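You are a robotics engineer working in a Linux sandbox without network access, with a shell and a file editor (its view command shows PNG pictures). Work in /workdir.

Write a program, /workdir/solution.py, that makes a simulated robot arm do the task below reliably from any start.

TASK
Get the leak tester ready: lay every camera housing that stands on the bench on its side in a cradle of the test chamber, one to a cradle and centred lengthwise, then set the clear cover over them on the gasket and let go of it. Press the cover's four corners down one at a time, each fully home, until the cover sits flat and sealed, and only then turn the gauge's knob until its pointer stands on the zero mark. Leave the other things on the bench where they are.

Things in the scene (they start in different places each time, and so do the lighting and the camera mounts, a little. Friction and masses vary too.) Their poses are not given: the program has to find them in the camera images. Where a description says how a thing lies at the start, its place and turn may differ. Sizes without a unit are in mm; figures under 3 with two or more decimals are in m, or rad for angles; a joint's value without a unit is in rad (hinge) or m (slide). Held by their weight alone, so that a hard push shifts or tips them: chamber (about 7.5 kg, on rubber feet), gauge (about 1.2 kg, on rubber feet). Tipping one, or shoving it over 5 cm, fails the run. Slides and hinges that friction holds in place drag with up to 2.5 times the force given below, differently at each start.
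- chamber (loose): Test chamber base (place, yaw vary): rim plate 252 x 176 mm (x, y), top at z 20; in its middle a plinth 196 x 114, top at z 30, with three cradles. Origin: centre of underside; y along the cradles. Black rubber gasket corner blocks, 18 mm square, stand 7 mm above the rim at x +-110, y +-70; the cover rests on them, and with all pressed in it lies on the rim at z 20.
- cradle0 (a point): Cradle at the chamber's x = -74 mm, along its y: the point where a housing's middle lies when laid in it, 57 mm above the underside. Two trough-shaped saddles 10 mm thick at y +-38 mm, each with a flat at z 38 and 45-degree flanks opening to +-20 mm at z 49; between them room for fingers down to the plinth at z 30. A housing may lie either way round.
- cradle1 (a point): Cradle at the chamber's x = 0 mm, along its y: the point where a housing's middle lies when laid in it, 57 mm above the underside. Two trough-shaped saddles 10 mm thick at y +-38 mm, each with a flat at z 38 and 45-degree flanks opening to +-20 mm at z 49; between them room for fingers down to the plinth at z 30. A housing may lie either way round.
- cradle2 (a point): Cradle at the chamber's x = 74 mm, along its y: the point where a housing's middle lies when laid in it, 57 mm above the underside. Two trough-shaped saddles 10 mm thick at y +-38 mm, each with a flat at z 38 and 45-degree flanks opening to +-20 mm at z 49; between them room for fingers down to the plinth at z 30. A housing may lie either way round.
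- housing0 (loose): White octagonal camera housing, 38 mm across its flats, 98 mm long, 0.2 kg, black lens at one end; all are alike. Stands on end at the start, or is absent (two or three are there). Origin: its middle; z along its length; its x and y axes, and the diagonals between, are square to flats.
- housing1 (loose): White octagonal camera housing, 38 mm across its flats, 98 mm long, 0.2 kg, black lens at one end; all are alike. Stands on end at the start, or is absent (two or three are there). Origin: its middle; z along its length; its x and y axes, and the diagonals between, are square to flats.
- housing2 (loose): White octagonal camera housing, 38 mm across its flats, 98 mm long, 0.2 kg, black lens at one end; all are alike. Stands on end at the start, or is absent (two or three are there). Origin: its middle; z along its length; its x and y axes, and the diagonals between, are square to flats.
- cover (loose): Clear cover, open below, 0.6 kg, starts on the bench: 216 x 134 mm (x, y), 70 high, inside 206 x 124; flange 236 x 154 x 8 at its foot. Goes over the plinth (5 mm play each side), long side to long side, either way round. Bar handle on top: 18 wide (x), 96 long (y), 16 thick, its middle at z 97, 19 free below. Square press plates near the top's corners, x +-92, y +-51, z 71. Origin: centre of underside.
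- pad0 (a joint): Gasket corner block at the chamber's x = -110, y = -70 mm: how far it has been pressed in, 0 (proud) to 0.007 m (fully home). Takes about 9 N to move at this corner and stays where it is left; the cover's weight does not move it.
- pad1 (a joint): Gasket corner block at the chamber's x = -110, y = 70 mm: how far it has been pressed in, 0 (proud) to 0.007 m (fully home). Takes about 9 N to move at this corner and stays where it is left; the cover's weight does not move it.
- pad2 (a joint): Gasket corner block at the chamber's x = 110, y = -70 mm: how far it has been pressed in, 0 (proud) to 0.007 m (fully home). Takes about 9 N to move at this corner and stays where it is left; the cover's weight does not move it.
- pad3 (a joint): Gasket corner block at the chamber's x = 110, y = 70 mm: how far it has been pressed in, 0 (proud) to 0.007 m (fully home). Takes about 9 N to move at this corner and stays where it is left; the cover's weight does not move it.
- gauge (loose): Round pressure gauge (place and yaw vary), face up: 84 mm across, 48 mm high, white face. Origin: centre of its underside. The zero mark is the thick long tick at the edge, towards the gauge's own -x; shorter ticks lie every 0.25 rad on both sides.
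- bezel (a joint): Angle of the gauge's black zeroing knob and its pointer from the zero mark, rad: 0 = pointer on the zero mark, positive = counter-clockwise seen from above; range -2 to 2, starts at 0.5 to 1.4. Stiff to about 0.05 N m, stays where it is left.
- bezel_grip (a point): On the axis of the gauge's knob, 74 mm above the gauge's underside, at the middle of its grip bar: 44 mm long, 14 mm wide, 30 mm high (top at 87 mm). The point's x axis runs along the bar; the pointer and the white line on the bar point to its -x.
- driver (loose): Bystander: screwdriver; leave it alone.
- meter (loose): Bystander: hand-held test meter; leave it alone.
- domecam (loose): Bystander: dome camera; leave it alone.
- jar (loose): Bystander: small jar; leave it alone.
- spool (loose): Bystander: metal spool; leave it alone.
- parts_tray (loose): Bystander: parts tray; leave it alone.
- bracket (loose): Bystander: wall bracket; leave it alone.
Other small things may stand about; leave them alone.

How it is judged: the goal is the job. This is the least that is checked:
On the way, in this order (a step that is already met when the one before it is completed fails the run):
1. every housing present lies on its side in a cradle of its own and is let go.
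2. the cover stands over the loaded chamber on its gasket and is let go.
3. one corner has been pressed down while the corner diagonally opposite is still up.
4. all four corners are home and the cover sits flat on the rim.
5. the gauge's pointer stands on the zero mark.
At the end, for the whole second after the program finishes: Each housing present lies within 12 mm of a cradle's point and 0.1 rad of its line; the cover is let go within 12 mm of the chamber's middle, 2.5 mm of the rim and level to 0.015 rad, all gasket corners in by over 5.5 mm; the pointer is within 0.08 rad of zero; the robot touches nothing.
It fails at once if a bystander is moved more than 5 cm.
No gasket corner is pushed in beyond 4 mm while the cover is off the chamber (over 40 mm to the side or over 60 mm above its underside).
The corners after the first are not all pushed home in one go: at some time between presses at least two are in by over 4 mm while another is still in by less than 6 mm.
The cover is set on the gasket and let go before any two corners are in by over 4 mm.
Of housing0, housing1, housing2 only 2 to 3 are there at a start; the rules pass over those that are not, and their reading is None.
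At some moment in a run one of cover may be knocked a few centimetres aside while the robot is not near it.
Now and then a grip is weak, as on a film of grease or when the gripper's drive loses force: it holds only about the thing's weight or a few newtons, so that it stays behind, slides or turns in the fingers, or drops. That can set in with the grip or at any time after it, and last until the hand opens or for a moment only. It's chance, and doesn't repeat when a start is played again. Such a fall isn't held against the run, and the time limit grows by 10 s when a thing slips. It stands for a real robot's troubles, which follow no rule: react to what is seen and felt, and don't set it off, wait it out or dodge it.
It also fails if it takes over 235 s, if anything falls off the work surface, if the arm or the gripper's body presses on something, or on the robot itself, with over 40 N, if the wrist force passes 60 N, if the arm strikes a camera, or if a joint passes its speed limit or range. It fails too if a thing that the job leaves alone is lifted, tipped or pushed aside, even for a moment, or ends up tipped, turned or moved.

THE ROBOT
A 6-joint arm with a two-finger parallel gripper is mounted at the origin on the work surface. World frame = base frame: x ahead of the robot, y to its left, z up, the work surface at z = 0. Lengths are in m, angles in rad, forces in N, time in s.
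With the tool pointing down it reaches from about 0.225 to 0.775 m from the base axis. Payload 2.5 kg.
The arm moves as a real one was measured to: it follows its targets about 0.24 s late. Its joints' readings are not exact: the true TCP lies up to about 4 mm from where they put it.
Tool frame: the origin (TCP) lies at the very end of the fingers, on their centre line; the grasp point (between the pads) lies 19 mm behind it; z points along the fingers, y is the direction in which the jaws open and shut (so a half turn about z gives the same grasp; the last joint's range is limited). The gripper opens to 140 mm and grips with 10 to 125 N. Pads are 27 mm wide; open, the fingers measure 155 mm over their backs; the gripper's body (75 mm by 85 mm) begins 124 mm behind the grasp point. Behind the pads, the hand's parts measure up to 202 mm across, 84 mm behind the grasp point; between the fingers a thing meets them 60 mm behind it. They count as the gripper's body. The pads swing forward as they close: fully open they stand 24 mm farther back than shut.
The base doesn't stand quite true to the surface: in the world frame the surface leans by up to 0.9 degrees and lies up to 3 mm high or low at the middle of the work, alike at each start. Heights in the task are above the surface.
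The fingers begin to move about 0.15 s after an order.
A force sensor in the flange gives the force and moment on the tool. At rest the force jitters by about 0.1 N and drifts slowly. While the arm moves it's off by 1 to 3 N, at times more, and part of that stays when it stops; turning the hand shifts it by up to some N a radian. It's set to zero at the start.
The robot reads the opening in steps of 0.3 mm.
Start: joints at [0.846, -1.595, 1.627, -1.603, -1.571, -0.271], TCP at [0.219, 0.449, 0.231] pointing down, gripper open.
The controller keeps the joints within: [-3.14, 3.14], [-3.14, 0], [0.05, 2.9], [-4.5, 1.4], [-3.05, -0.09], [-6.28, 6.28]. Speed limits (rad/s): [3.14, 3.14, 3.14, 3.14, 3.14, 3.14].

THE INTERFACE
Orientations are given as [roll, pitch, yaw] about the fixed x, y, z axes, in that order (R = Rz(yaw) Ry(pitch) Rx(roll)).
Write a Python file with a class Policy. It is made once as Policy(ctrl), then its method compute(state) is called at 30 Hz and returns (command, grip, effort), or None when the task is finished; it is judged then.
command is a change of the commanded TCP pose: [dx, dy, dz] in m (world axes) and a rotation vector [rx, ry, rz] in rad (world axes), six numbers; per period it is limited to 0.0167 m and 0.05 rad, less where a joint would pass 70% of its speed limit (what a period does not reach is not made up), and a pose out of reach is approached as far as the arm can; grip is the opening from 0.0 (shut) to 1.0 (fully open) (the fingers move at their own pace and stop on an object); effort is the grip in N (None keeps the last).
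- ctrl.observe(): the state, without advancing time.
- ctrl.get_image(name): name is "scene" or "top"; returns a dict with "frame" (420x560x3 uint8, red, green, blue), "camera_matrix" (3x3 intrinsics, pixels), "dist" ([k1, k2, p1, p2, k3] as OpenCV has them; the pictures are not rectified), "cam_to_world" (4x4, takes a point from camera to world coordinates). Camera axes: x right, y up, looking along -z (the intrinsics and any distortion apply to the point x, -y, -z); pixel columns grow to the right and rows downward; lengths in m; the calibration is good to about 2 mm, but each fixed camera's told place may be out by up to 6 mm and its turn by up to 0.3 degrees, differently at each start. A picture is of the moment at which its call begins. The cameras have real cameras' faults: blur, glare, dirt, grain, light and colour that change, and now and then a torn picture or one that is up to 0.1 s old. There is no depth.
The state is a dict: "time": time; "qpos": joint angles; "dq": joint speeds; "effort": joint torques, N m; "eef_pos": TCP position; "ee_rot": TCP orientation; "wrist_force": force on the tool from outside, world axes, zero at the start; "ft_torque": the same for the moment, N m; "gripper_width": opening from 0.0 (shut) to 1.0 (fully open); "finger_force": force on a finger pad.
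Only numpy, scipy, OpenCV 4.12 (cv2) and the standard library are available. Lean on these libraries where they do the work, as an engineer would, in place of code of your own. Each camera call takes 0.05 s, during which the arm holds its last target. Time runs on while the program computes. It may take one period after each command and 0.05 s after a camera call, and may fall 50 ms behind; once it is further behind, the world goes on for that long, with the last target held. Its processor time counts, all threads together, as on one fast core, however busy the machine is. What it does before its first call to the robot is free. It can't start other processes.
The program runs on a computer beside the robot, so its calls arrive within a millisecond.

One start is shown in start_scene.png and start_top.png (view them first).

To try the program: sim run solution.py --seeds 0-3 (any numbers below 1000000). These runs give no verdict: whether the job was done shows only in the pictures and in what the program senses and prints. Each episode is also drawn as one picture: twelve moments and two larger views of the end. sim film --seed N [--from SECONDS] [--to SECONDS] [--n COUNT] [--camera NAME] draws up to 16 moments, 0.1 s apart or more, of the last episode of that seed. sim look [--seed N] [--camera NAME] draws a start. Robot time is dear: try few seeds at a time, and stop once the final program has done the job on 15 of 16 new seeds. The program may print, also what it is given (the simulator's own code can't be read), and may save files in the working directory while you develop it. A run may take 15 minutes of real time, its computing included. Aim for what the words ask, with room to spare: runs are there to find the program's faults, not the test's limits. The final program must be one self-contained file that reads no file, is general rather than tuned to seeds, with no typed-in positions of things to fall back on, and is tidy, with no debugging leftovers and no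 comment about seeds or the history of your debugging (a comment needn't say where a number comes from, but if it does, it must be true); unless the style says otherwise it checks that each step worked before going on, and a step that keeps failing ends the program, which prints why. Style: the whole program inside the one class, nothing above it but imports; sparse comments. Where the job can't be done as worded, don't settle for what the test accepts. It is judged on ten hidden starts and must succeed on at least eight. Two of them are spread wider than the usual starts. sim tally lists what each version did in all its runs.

View /workdir/start_scene.png

View /workdir/start_top.png

```bash
cd /workdir; ls -la; sim --help; sim run --help; sim look --help; sim film --help; nproc; python3 -c "import cv2,scipy,numpy;print(cv2.__version__,scipy.__version__,numpy.__version__)"; python3 -c "import matplotlib"
```

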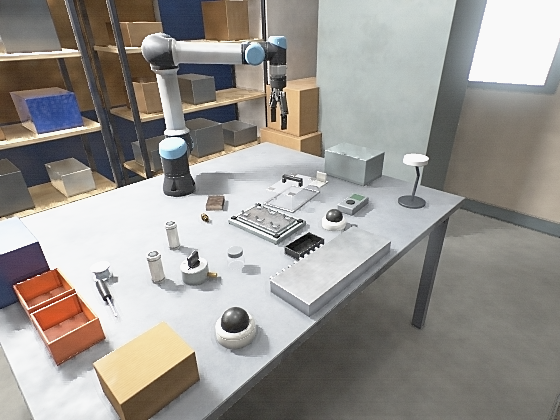

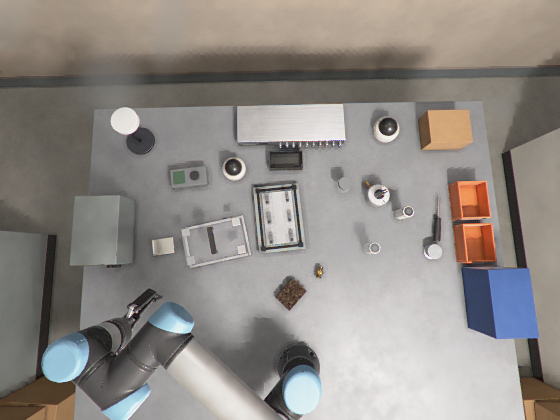

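```text
total 660
drwxr-xr-x  3 agent agent   4096 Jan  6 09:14 .
drwxr-xr-x 23 root  root    4096 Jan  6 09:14 ..
drwxr-xr-x  2 agent agent   4096 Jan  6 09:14 pics
-rw-r--r--  1 agent agent 341235 Jan  1  1970 start_scene.png
-rw-r--r--  1 agent agent 317425 Jan  1  1970 start_top.png
usage: sim [-h] {run,look,film,tally} ...

positional arguments:
  {run,look,film,tally}

options:
  -h, --help            show this help message and exit
usage: sim run [-h] [--seeds SEEDS] [--film] program

positional arguments:
  program

options:
  -h, --help     show this help message and exit
  --seeds SEEDS
  --film
usage: sim look [-h] [--seed SEED] [--camera CAMERA]

options:
  -h, --help       show this help message and exit
  --seed SEED
  --camera CAMERA
usage: sim film [-h] [--seed SEED] [--from START] [--to STOP] [--n N]
                [--camera CAMERA]

options:
  -h, --help       show this help message and exit
  --seed SEED
  --from START
  --to STOP
  --n N
  --camera CAMERA
4
4.12.0 1.16.1 2.3.5
Traceback (most recent call last):
  File "<string>", line 1, in <module>
    import matplotlib
ModuleNotFoundError: No module named 'matplotlib'
```

```bash
cd /workdir; ls pics; python3 -c "
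import cv2
a=cv2.imread('start_top.png');cv2.imwrite('z1.png',cv2.resize(a[130:320,140:460],None,fx=5,fy=5,interpolation=cv2.INTER_CUBIC))
a=cv2.imread('start_scene.png');cv2.imwrite('z2.png',cv2.resize(a[150:320,90:380],None,fx=5,fy=5,interpolation=cv2.INTER_CUBIC))
"; sim look --seed 1; sim look --seed 2 --camera top; sim tally; ls pics
```

View /workdir/z1.png

View /workdir/z2.png

```text
picture: /workdir/pics/look_1.png
picture: /workdir/pics/look_2.png
no runs yet
look_1.png
look_2.png
```

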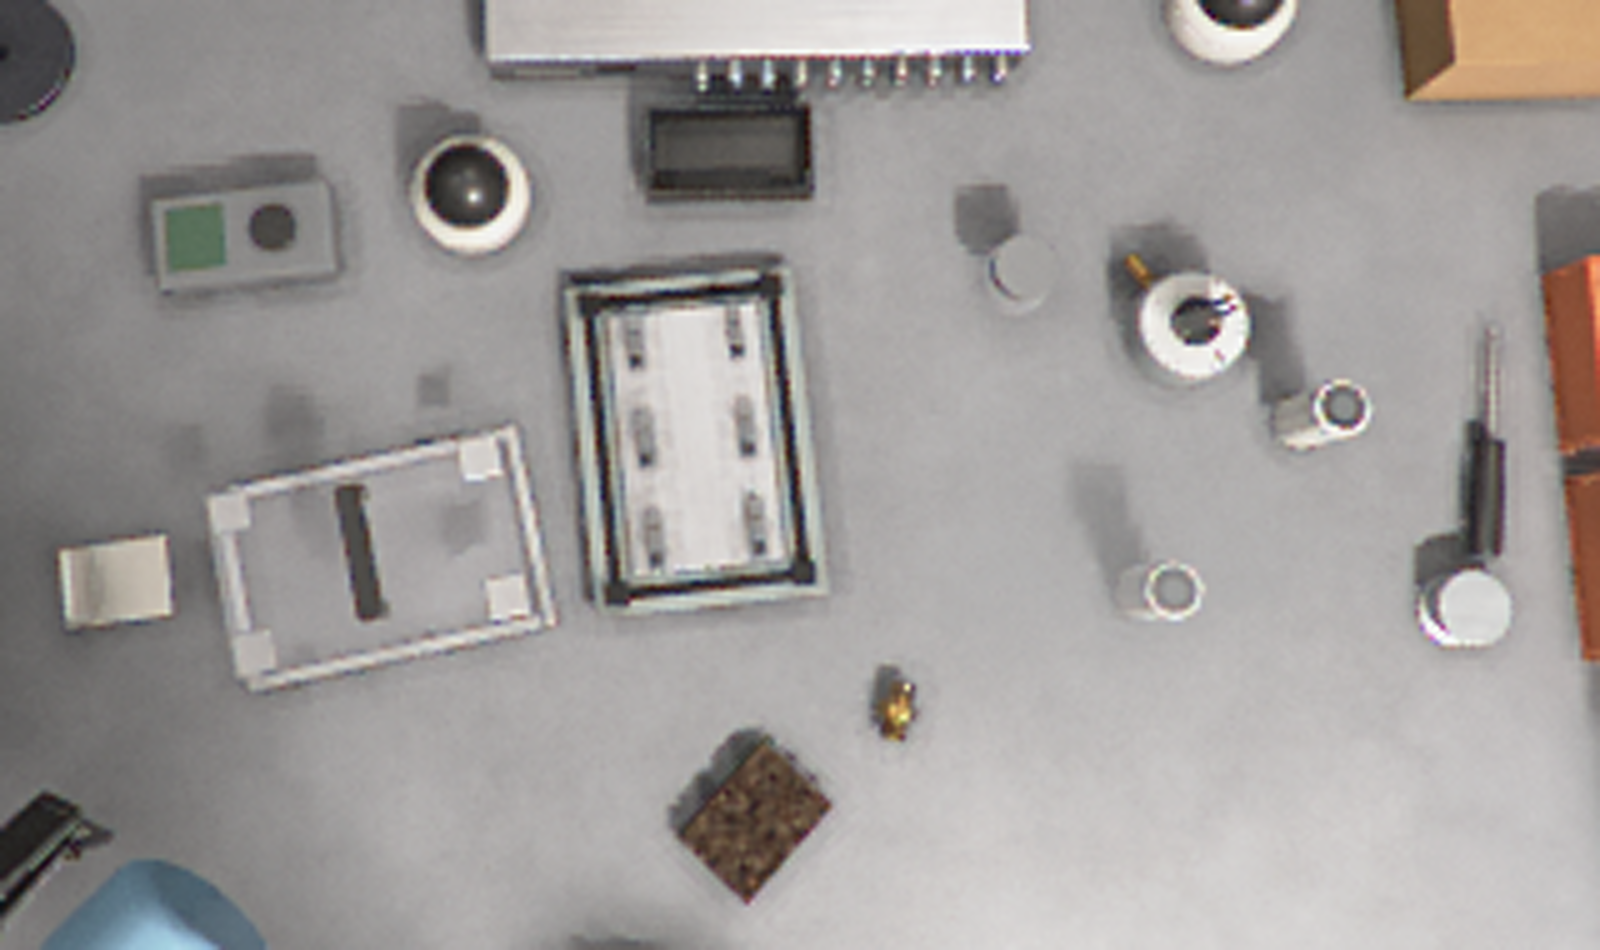

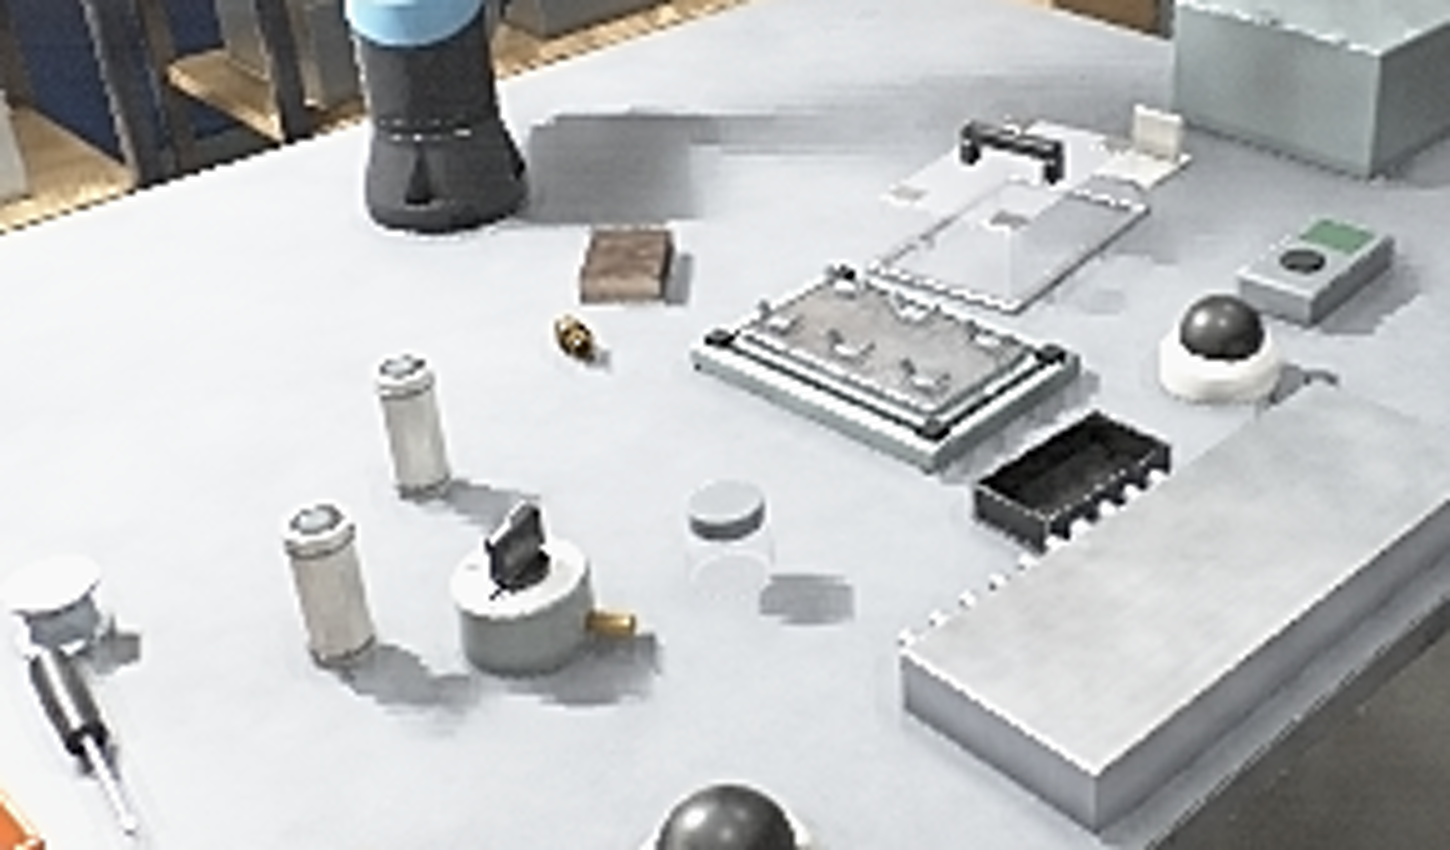

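View /workdir/pics/look_1.png

View /workdir/pics/look_2.png

```bash
cd /workdir; mkdir -p data; cat > grab.py <<'E'
import numpy as np, pickle, os, time
class Policy:
    def __init__(s, ctrl):
        s.c=ctrl
    def compute(s, st):
        d={'st':st,'top':[],'scene':[]}
        for i in range(5):
            for n in ('top','scene'):
                d[n].append(s.c.get_image(n))
        k=len(os.listdir('/workdir/data'))
        key='%.5f'%d['top'][0]['cam_to_world'][0,3]
        pickle.dump(d,open('/workdir/data/g_%s.pkl'%key,'wb'))
        print(key)
        print(st)
        for n in ('top','scene'):
            print({k:v for k,v in d[n][0].items() if k!='frame'})
        return None
E
time sim run grab.py --seeds 0-1; ls data pics
```

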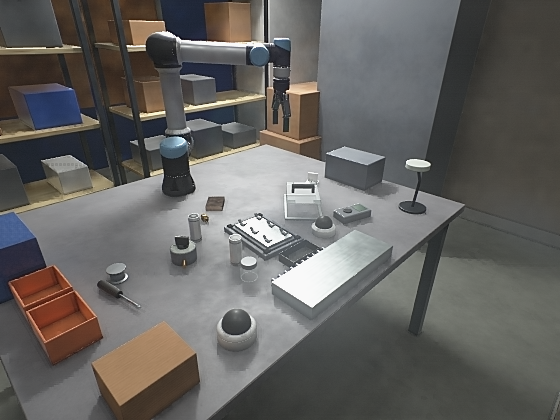

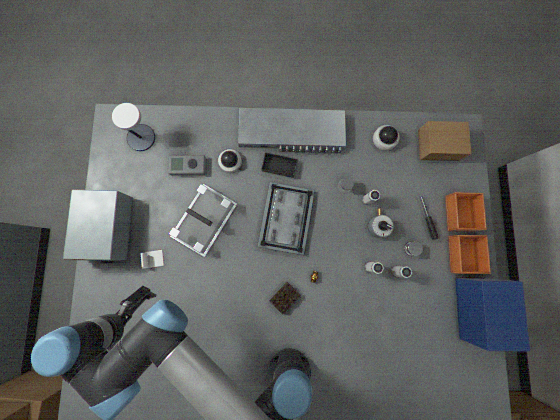

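```text
seed 0: ran (1.8 s)
  peaks (forces smoothed over 0.04 s; joint_speed as a share of its limit): {'wrist_N': 0.02, 'joint_speed': 0.0}
  printed:
    0.39947
    {'time': 0.0, 'qpos': array([ 0.8457  , -1.5945  ,  1.6272  , -1.6035  , -1.5708  , -0.271308]), 'dq': array([ 4.12515833e-04, -2.33019566e-04, -3.17583886e-04, -7.31703323e-04,
           -1.19362272e-04,  9.90821933e-05]), 'effort': array([ 1.67883083e-01, -2.30257628e+01, -2.36759289e+01, -2.62712074e+00,
            1.91281027e-03,  4.90653046e-03]), 'eef_pos': array([0.21918998, 0.44940428, 0.23119886]), 'ee_rot': array([ 3.14158813e+00, -2.55445470e-06,  1.11700800e+00]), 'wrist_force': array([0., 0., 0.]), 'ft_torque': array([-5.77819045e-05, -8.13009856e-04,  4.91798117e-04]), 'finger_force': 0.0, 'gripper_width': 1.0004642857142856}
    {'camera_matrix': array([[320.88875,   0.     , 280.62   ],
           [  0.     , 320.94125, 202.71   ],
           [  0.     ,   0.     ,   1.     ]]), 'dist': array([-3.283e-02,  3.659e-02, -2.300e-04,  3.000e-05, -1.260e-02]), 'cam_to_world': array([[-7.30549881e-03,  9.84830989e-01, -1.73362490e-01,
             3.99466443e-01],
           [-9.99970873e-01, -7.57792481e-03, -9.09592116e-04,
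             3.77269344e-02],
           [-2.20952241e-03,  1.73350795e-01,  9.84857665e-01,
             1.20246619e+00],
           [ 0.00000000e+00,  0.00000000e+00,  0.00000000e+00,
             1.00000000e+00]])}
    {'camera_matrix': array([[358.575 ,   0.    , 277.1375],
           [  0.    , 358.575 , 215.0125],
           [  0.    ,   0.    ,   1.    ]]), 'dist': array([0.05, 0.  , 0.  , 0.  , 0.  ]), 'cam_to_world': array([[ 0.70307812, -0.35891303,  0.61389135,  1.40447632],
           [ 0.71104736,  0.34312988, -0.61373736, -0.76278907],
           [ 0.00963387,  0.86801113,  0.49645127,  0.7297258 ],
           [ 0.        ,  0.        ,  0.        ,  1.        ]])}
seed 1: ran (1.8 s)
  peaks (forces smoothed over 0.04 s; joint_speed as a share of its limit): {'wrist_N': 0.02, 'joint_speed': 0.0}
  printed:
    0.38183
    {'time': 0.0, 'qpos': array([ 0.8457  , -1.5945  ,  1.6272  , -1.6035  , -1.5708  , -0.271296]), 'dq': array([-8.59285864e-05,  1.18348987e-04, -2.11274284e-04, -4.61714997e-04,
            1.26765296e-03,  7.28004585e-04]), 'effort': array([ 1.70529285e-01, -2.30417643e+01, -2.36698893e+01, -2.62530854e+00,
            1.53972676e-02,  1.13890021e-02]), 'eef_pos': array([0.21918998, 0.44940428, 0.23119886]), 'ee_rot': array([ 3.14158813e+00, -2.55450898e-06,  1.11699600e+00]), 'wrist_force': array([0., 0., 0.]), 'ft_torque': array([0.00942325, 0.0062818 , 0.00355078]), 'finger_force': 0.0, 'gripper_width': 1.0004642857142856}
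    {'camera_matrix': array([[320.88875,   0.     , 280.62   ],
           [  0.     , 320.94125, 202.71   ],
           [  0.     ,   0.     ,   1.     ]]), 'dist': array([-3.283e-02,  3.659e-02, -2.300e-04,  3.000e-05, -1.260e-02]), 'cam_to_world': array([[-0.0198431 ,  0.98314624, -0.1817408 ,  0.38183268],
           [-0.99976813, -0.02103225, -0.00461802,  0.04821709],
           [-0.00836261,  0.18160702,  0.98333563,  1.22346012],
           [ 0.        ,  0.        ,  0.        ,  1.        ]])}
    {'camera_matrix': array([[358.575 ,   0.    , 277.1375],
           [  0.    , 358.575 , 215.0125],
           [  0.    ,   0.    ,   1.    ]]), 'dist': array([0.05, 0.  , 0.  , 0.  , 0.  ]), 'cam_to_world': array([[ 0.71170557, -0.34083638,  0.61425219,  1.40750306],
           [ 0.7023034 ,  0.32573963, -0.63297996, -0.78405232],
           [ 0.01565632,  0.88188676,  0.47120126,  0.69128529],
           [ 0.        ,  0.        ,  0.        ,  1.        ]])}
2 run
data:
g_0.38183.pkl
g_0.39947.pkl

pics:
look_1.png
look_2.png

real	0m5.308s
user	0m0.016s
sys	0m0.015s
```

```bash
cd /workdir; sim run grab.py --seeds 2-39 > grab.log; python3 - <<'E'
import re,os
t=open('grab.log').read()
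m={0:'0.39947',1:'0.38183'}
for s,k in re.findall(r'seed (\d+): ran.*?printed:\s+([\d.]+)',t,flags=re.S): m[int(s)]=k
for s,k in m.items(): os.rename('data/g_%s.pkl'%k,'data/s%03d.pkl'%s)
E
ls data | wc -l
cat > lib.py <<'E'
import pickle,cv2,numpy as np
def load(s): return pickle.load(open('/workdir/data/s%03d.pkl'%s,'rb'))
def proj(im,P):
    T=im['cam_to_world'];p=(np.asarray(P,float).reshape(-1,3)-T[:3,3])@T[:3,:3]*[1,-1,-1]
    x=p[:,0]/p[:,2];y=p[:,1]/p[:,2];k1,k2,p1,p2,k3=im['dist'];r=x*x+y*y;f=1+r*(k1+r*(k2+r*k3))
    K=im['camera_matrix']
    return np.c_[K[0,0]*(x*f+2*p1*x*y+p2*(r+2*x*x))+K[0,2],K[1,1]*(y*f+p1*(r+2*y*y)+2*p2*x*y)+K[1,2]]
def avg(d,n): return np.mean([i['frame'].astype(np.float32) for i in d[n]],0)
def rect(im,fr,z,x0,x1,y0,y1,res):
    X,Y=np.meshgrid(np.arange(x1,x0,-res),np.arange(y1,y0,-res),indexing='ij')
    uv=proj(im,np.c_[X.ravel(),Y.ravel(),np.full(X.size,z)]).astype(np.float32).reshape(*X.shape,2)
    return cv2.remap(fr,uv[...,0],uv[...,1],cv2.INTER_CUBIC)
def save(n,a): cv2.imwrite(n,np.clip(a,0,255).astype(np.uint8)[...,::-1])
def tile(L,c):
    L=list(L)
    while len(L)%c: L.append(L[0]*0)
    return np.vstack([np.hstack(L[i:i+c]) for i in range(0,len(L),c)])
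E
python3 - <<'E'
from lib import *
for b in range(0,40,20):
  L=[]
  for s in range(b,b+20):
    d=load(s);r=rect(d['top'][0],avg(d,'top'),0.03,0.2,0.8,-0.6,0.6,0.0025)
    cv2.putText(r,str(s),(3,18),0,0.6,(255,255,0),2);L.append(r)
  save('m%d.png'%b,tile(L,4))
E
```

View /workdir/m0.png

View /workdir/m20.png

```text
39
Traceback (most recent call last):
  File "<stdin>", line 5, in <module>
FileNotFoundError: [Errno 2] No such file or directory: 'data/g_0.39273.pkl' -> 'data/s027.pkl'
Traceback (most recent call last):
  File "<stdin>", line 5, in <module>
  File "/workdir/lib.py", line 2, in load
    def load(s): return pickle.load(open('/workdir/data/s%03d.pkl'%s,'rb'))
                                    ~~~~^^^^^^^^^^^^^^^^^^^^^^^^^^^^^^^^^^
FileNotFoundError: [Errno 2] No such file or directory: '/workdir/data/s027.pkl'
```

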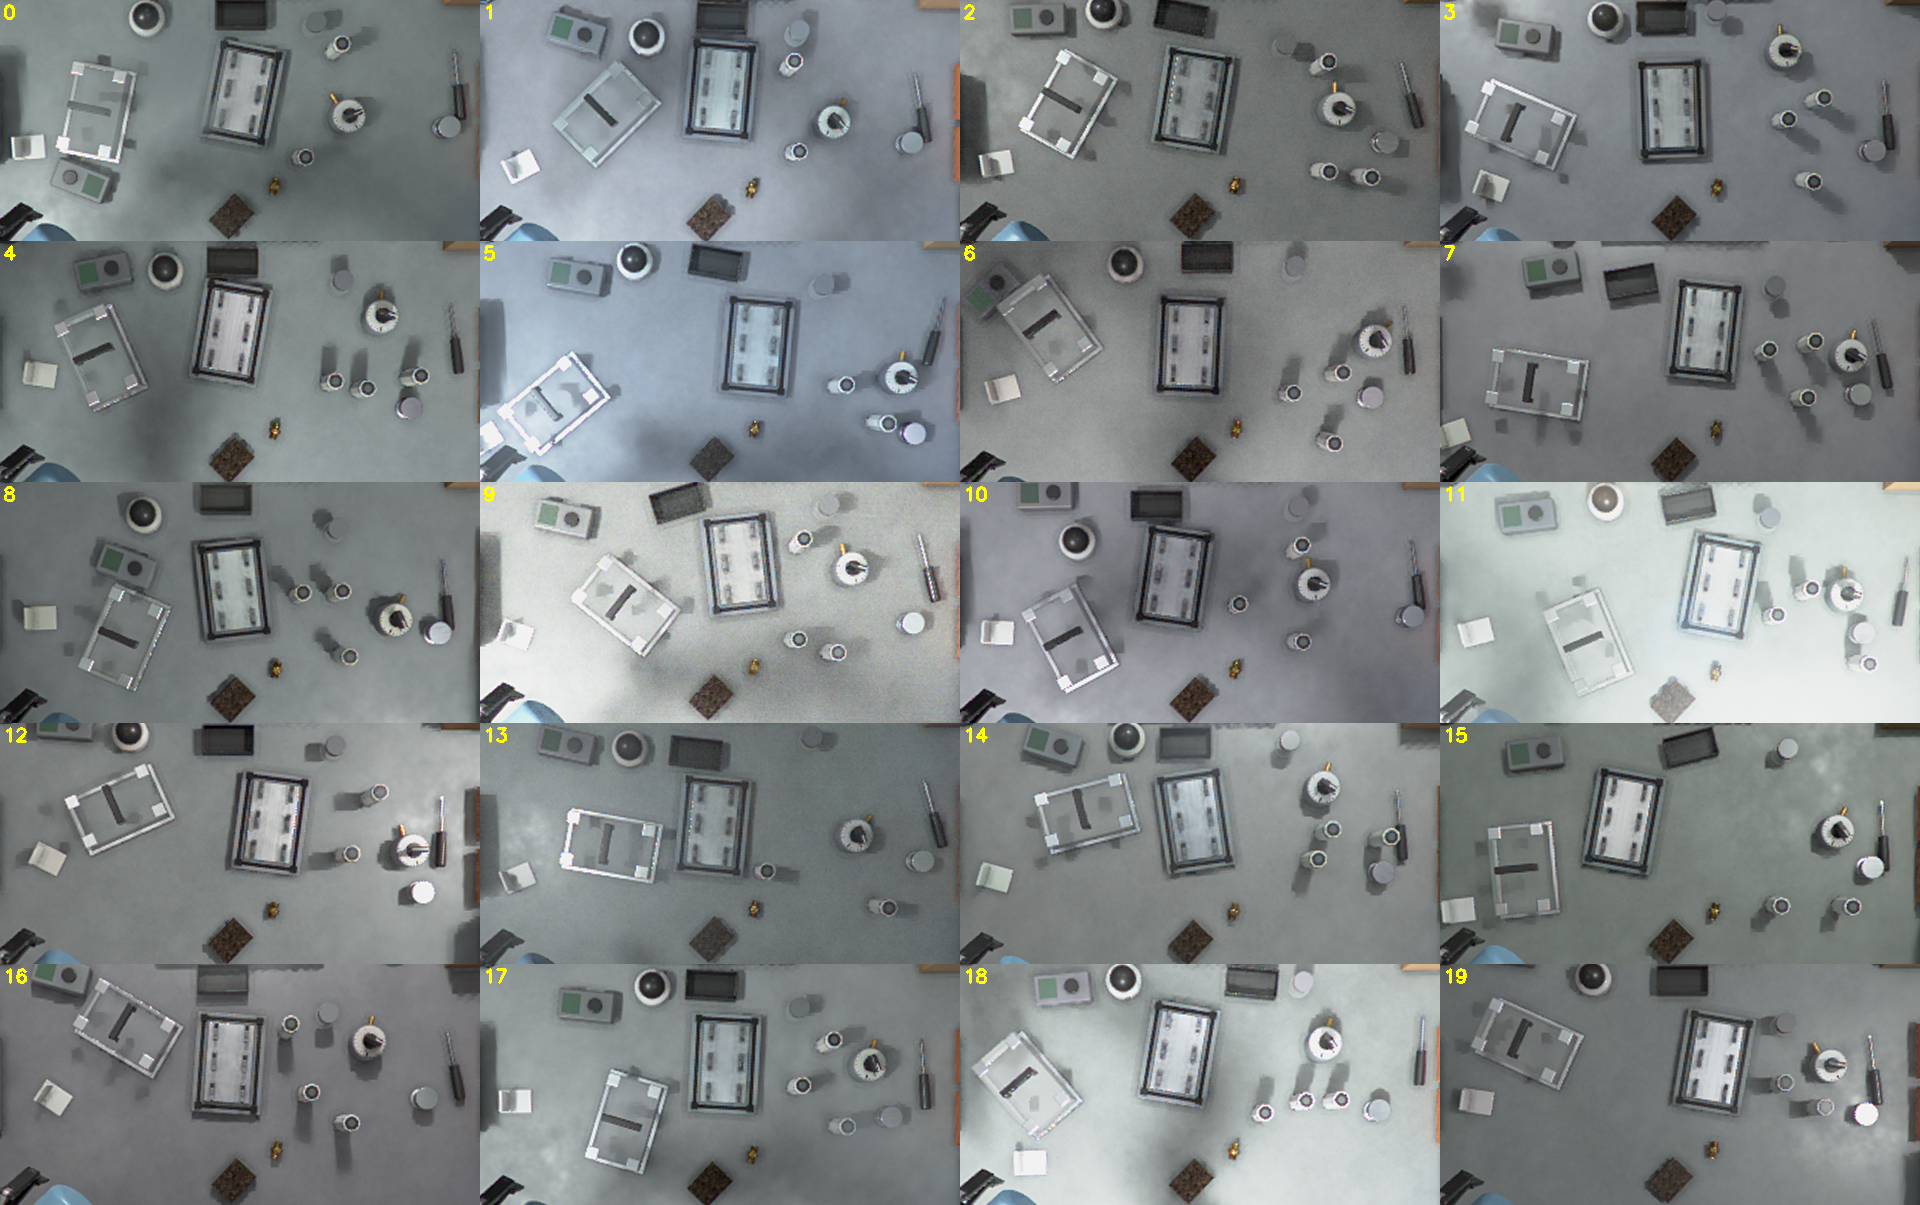

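```text
The path /workdir/m20.png does not exist. Please provide a valid path.
```

```bash
cd /workdir; python3 - <<'E'
import re,os
t=open('grab.log').read()
m={}
for s,k in re.findall(r'seed (\d+): ran.*?printed:\s+([\d.]+)',t,flags=re.S): m[int(s)]=k
print([s for s in m if m[s]=='0.39273'])
for s,k in m.items():
    if os.path.exists('data/g_%s.pkl'%k): os.rename('data/g_%s.pkl'%k,'data/s%03d.pkl'%s)
a=[s for s in m if m[s]=='0.39273'];os.rename('data/s%03d.pkl'%a[0],'data/s%03d.pkl'%a[1])
E
cat >> lib.py <<'E'
import os
SEEDS=sorted(int(f[1:4]) for f in os.listdir('/workdir/data') if f[0]=='s')
E
python3 - <<'E'
from lib import *
L=[]
for s in SEEDS[-20:]:
    d=load(s);r=rect(d['top'][0],avg(d,'top'),0.03,0.2,0.8,-0.6,0.6,0.0025)
    cv2.putText(r,str(s),(3,18),0,0.6,(255,255,0),2);L.append(r)
save('m20.png',tile(L,4))
L=[]
for s in SEEDS[:12]:
    d=load(s);r=cv2.resize(avg(d,'scene')[150:320,90:380],None,fx=2.2,fy=2.2,interpolation=cv2.INTER_CUBIC)
    cv2.putText(r,str(s),(3,18),0,0.6,(255,255,0),2);L.append(r)
save('m0.png',tile(L,3))
for s in SEEDS:
    d=load(s)
    f=[i['frame'].astype(float) for i in d['top']];m=np.median(f,0)
    print(s,[round(np.std(x-m),1) for x in f],[round(x.mean(),1) for x in f], d['top'][0]['cam_to_world'][:3,3].round(3))
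E
```

View /workdir/m20.png

View /workdir/m0.png

```text
[16, 27]
0 [np.float64(1.8), np.float64(1.1), np.float64(1.6), np.float64(1.1), np.float64(1.3)] [np.float64(106.3), np.float64(102.7), np.float64(105.4), np.float64(102.7), np.float64(102.2)] [0.399 0.038 1.202]
1 [np.float64(1.1), np.float64(1.1), np.float64(1.1), np.float64(1.5), np.float64(1.1)] [np.float64(138.4), np.float64(138.7), np.float64(138.7), np.float64(141.1), np.float64(138.7)] [0.382 0.048 1.223]
2 [np.float64(5.9), np.float64(5.9), np.float64(5.8), np.float64(5.8), np.float64(5.9)] [np.float64(98.3), np.float64(98.4), np.float64(98.3), np.float64(98.3), np.float64(98.0)] [0.393 0.065 1.229]
3 [np.float64(1.9), np.float64(1.8), np.float64(1.8), np.float64(1.8), np.float64(1.8)] [np.float64(98.3), np.float64(97.7), np.float64(97.9), np.float64(97.7), np.float64(97.7)] [0.406 0.048 1.23 ]
4 [np.float64(4.0), np.float64(3.8), np.float64(3.4), np.float64(3.8), np.float64(4.3)] [np.float64(102.9), np.float64(104.0), np.float64(103.7), np.float64(104.5), np.float64(104.8)] [0.383 0.035 1.227]
5 [np.float64(1.2), np.float64(1.1), np.float64(1.1), np.float64(1.1), np.float64(1.0)] [np.float64(131.7), np.float64(132.2), np.float64(133.2), np.float64(133.2), np.float64(132.9)] [0.392 0.06  1.215]
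6 [np.float64(7.0), np.float64(6.8), np.float64(6.7), np.float64(6.8), np.float64(7.0)] [np.float64(112.1), np.float64(111.5), np.float64(111.4), np.float64(111.5), np.float64(112.8)] [0.419 0.034 1.217]
7 [np.float64(1.3), np.float64(1.2), np.float64(1.2), np.float64(1.3), np.float64(1.4)] [np.float64(98.1), np.float64(98.2), np.float64(98.2), np.float64(98.2), np.float64(99.3)] [0.379 0.039 1.207]
8 [np.float64(5.7), np.float64(4.9), np.float64(4.6), np.float64(5.0), np.float64(5.4)] [np.float64(90.0), np.float64(88.4), np.float64(88.3), np.float64(88.4), np.float64(88.6)] [0.414 0.057 1.22 ]
9 [np.float64(10.1), np.float64(10.1), np.float64(10.0), np.float64(10.0), np.float64(10.2)] [np.float64(155.1), np.float64(151.9), np.float64(153.9), np.float64(153.6), np.float64(155.2)] [0.392 0.048 1.228]
10 [np.float64(1.8), np.float64(2.0), np.float64(1.9), np.float64(1.8), np.float64(1.9)] [np.float64(113.4), np.float64(111.7), np.float64(113.9), np.float64(113.4), np.float64(113.4)] [0.419 0.038 1.234]
11 [np.float64(17.1), np.float64(15.4), np.float64(13.7), np.float64(15.5), np.float64(16.9)] [np.float64(172.1), np.float64(172.3), np.float64(174.0), np.float64(173.3), np.float64(175.4)] [0.389 0.04  1.234]
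12 [np.float64(2.0), np.float64(1.9), np.float64(1.9), np.float64(1.8), np.float64(2.2)] [np.float64(112.4), np.float64(111.4), np.float64(110.6), np.float64(111.4), np.float64(108.7)] [0.401 0.055 1.217]
13 [np.float64(5.3), np.float64(5.3), np.float64(5.3), np.float64(5.3), np.float64(5.3)] [np.float64(91.9), np.float64(92.7), np.float64(92.9), np.float64(91.9), np.float64(92.7)] [0.416 0.045 1.23 ]
14 [np.float64(11.8), np.float64(10.4), np.float64(9.8), np.float64(10.5), np.float64(12.0)] [np.float64(108.6), np.float64(108.6), np.float64(108.3), np.float64(108.2), np.float64(108.7)] [0.413 0.048 1.221]
15 [np.float64(1.6), np.float64(1.6), np.float64(1.6), np.float64(1.6), np.float64(1.6)] [np.float64(100.2), np.float64(100.4), np.float64(100.4), np.float64(100.4), np.float64(100.4)] [0.389 0.052 1.229]
17 [np.float64(3.8), np.float64(3.7), np.float64(3.3), np.float64(3.1), np.float64(3.3)] [np.float64(105.9), np.float64(110.2), np.float64(108.9), np.float64(107.0), np.float64(107.0)] [0.42  0.06  1.214]
18 [np.float64(2.0), np.float64(1.5), np.float64(1.9), np.float64(2.8), np.float64(1.9)] [np.float64(169.7), np.float64(171.9), np.float64(172.7), np.float64(165.7), np.float64(172.8)] [0.402 0.031 1.227]
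19 [np.float64(1.1), np.float64(1.5), np.float64(1.6), np.float64(1.1), np.float64(1.5)] [np.float64(97.1), np.float64(94.9), np.float64(94.5), np.float64(96.9), np.float64(98.4)] [0.415 0.041 1.223]
20 [np.float64(19.8), np.float64(18.2), np.float64(15.9), np.float64(17.5), np.float64(19.4)] [np.float64(111.3), np.float64(113.8), np.float64(111.7), np.float64(111.6), np.float64(111.8)] [0.414 0.065 1.23 ]
21 [np.float64(1.4), np.float64(1.3), np.float64(1.4), np.float64(2.0), np.float64(1.8)] [np.float64(101.1), np.float64(101.1), np.float64(101.1), np.float64(98.4), np.float64(102.8)] [0.414 0.064 1.214]
22 [np.float64(13.2), np.float64(12.0), np.float64(10.7), np.float64(11.8), np.float64(13.0)] [np.float64(104.2), np.float64(104.3), np.float64(104.3), np.float64(104.0), np.float64(103.8)] [0.386 0.036 1.201]
23 [np.float64(1.2), np.float64(1.2), np.float64(1.3), np.float64(1.3), np.float64(1.2)] [np.float64(91.7), np.float64(91.3), np.float64(90.7), np.float64(92.2), np.float64(91.5)] [0.405 0.052 1.237]
24 [np.float64(1.2), np.float64(1.5), np.float64(1.2), np.float64(1.2), np.float64(1.2)] [np.float64(92.6), np.float64(90.6), np.float64(92.6), np.float64(92.8), np.float64(91.9)] [0.404 0.068 1.216]
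25 [np.float64(4.5), np.float64(4.4), np.float64(4.4), np.float64(4.4), np.float64(4.4)] [np.float64(92.8), np.float64(92.5), np.float64(90.1), np.float64(90.4), np.float64(91.4)] [0.389 0.033 1.231]
26 [np.float64(1.7), np.float64(1.1), np.float64(1.1), np.float64(1.1), np.float64(1.1)] [np.float64(109.9), np.float64(113.3), np.float64(113.3), np.float64(113.3), np.float64(113.3)] [0.418 0.061 1.233]
27 [np.float64(3.3), np.float64(3.0), np.float64(2.9), np.float64(3.0), np.float64(3.3)] [np.float64(99.5), np.float64(98.9), np.float64(99.0), np.float64(99.1), np.float64(99.2)] [0.393 0.064 1.23 ]
28 [np.float64(1.6), np.float64(1.6), np.float64(1.6), np.float64(1.6), np.float64(1.6)] [np.float64(89.5), np.float64(89.5), np.float64(90.1), np.float64(89.5), np.float64(89.5)] [0.413 0.041 1.232]
29 [np.float64(1.5), np.float64(1.1), np.float64(1.2), np.float64(1.3), np.float64(1.2)] [np.float64(99.5), np.float64(97.6), np.float64(97.4), np.float64(96.6), np.float64(97.6)] [0.418 0.032 1.204]
30 [np.float64(5.5), np.float64(4.9), np.float64(4.6), np.float64(5.0), np.float64(5.4)] [np.float64(100.0), np.float64(100.0), np.float64(99.9), np.float64(97.3), np.float64(100.0)] [0.396 0.029 1.203]
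31 [np.float64(6.3), np.float64(6.4), np.float64(6.3), np.float64(6.4), np.float64(6.4)] [np.float64(107.9), np.float64(107.7), np.float64(107.9), np.float64(104.7), np.float64(108.0)] [0.394 0.06  1.229]
32 [np.float64(6.4), np.float64(5.7), np.float64(5.4), np.float64(5.7), np.float64(6.6)] [np.float64(87.0), np.float64(87.0), np.float64(86.9), np.float64(86.9), np.float64(86.9)] [0.408 0.044 1.213]
33 [np.float64(2.5), np.float64(2.2), np.float64(1.8), np.float64(2.0), np.float64(2.3)] [np.float64(105.3), np.float64(102.4), np.float64(103.3), np.float64(102.5), np.float64(103.3)] [0.413 0.043 1.205]
34 [np.float64(2.5), np.float64(2.0), np.float64(1.5), np.float64(1.5), np.float64(1.9)] [np.float64(97.9), np.float64(102.4), np.float64(102.4), np.float64(102.1), np.float64(102.3)] [0.392 0.057 1.231]
35 [np.float64(4.3), np.float64(3.9), np.float64(3.6), np.float64(3.9), np.float64(4.2)] [np.float64(111.4), np.float64(111.5), np.float64(111.6), np.float64(111.5), np.float64(111.5)] [0.409 0.039 1.205]
36 [np.float64(1.9), np.float64(1.8), np.float64(1.5), np.float64(1.3), np.float64(1.5)] [np.float64(97.1), np.float64(101.4), np.float64(99.5), np.float64(99.6), np.float64(99.6)] [0.411 0.061 1.215]
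37 [np.float64(2.3), np.float64(2.2), np.float64(2.3), np.float64(2.8), np.float64(2.6)] [np.float64(129.0), np.float64(127.4), np.float64(128.0), np.float64(131.1), np.float64(126.5)] [0.391 0.061 1.207]
38 [np.float64(1.1), np.float64(1.1), np.float64(1.1), np.float64(1.7), np.float64(1.2)] [np.float64(104.7), np.float64(104.7), np.float64(104.7), np.float64(101.6), np.float64(105.2)] [0.391 0.06  1.22 ]
39 [np.float64(1.2), np.float64(1.2), np.float64(1.2), np.float64(1.2), np.float64(1.2)] [np.float64(100.0), np.float64(99.9), np.float64(99.6), np.float64(99.4), np.float64(99.9)] [0.398 0.052 1.235]
```

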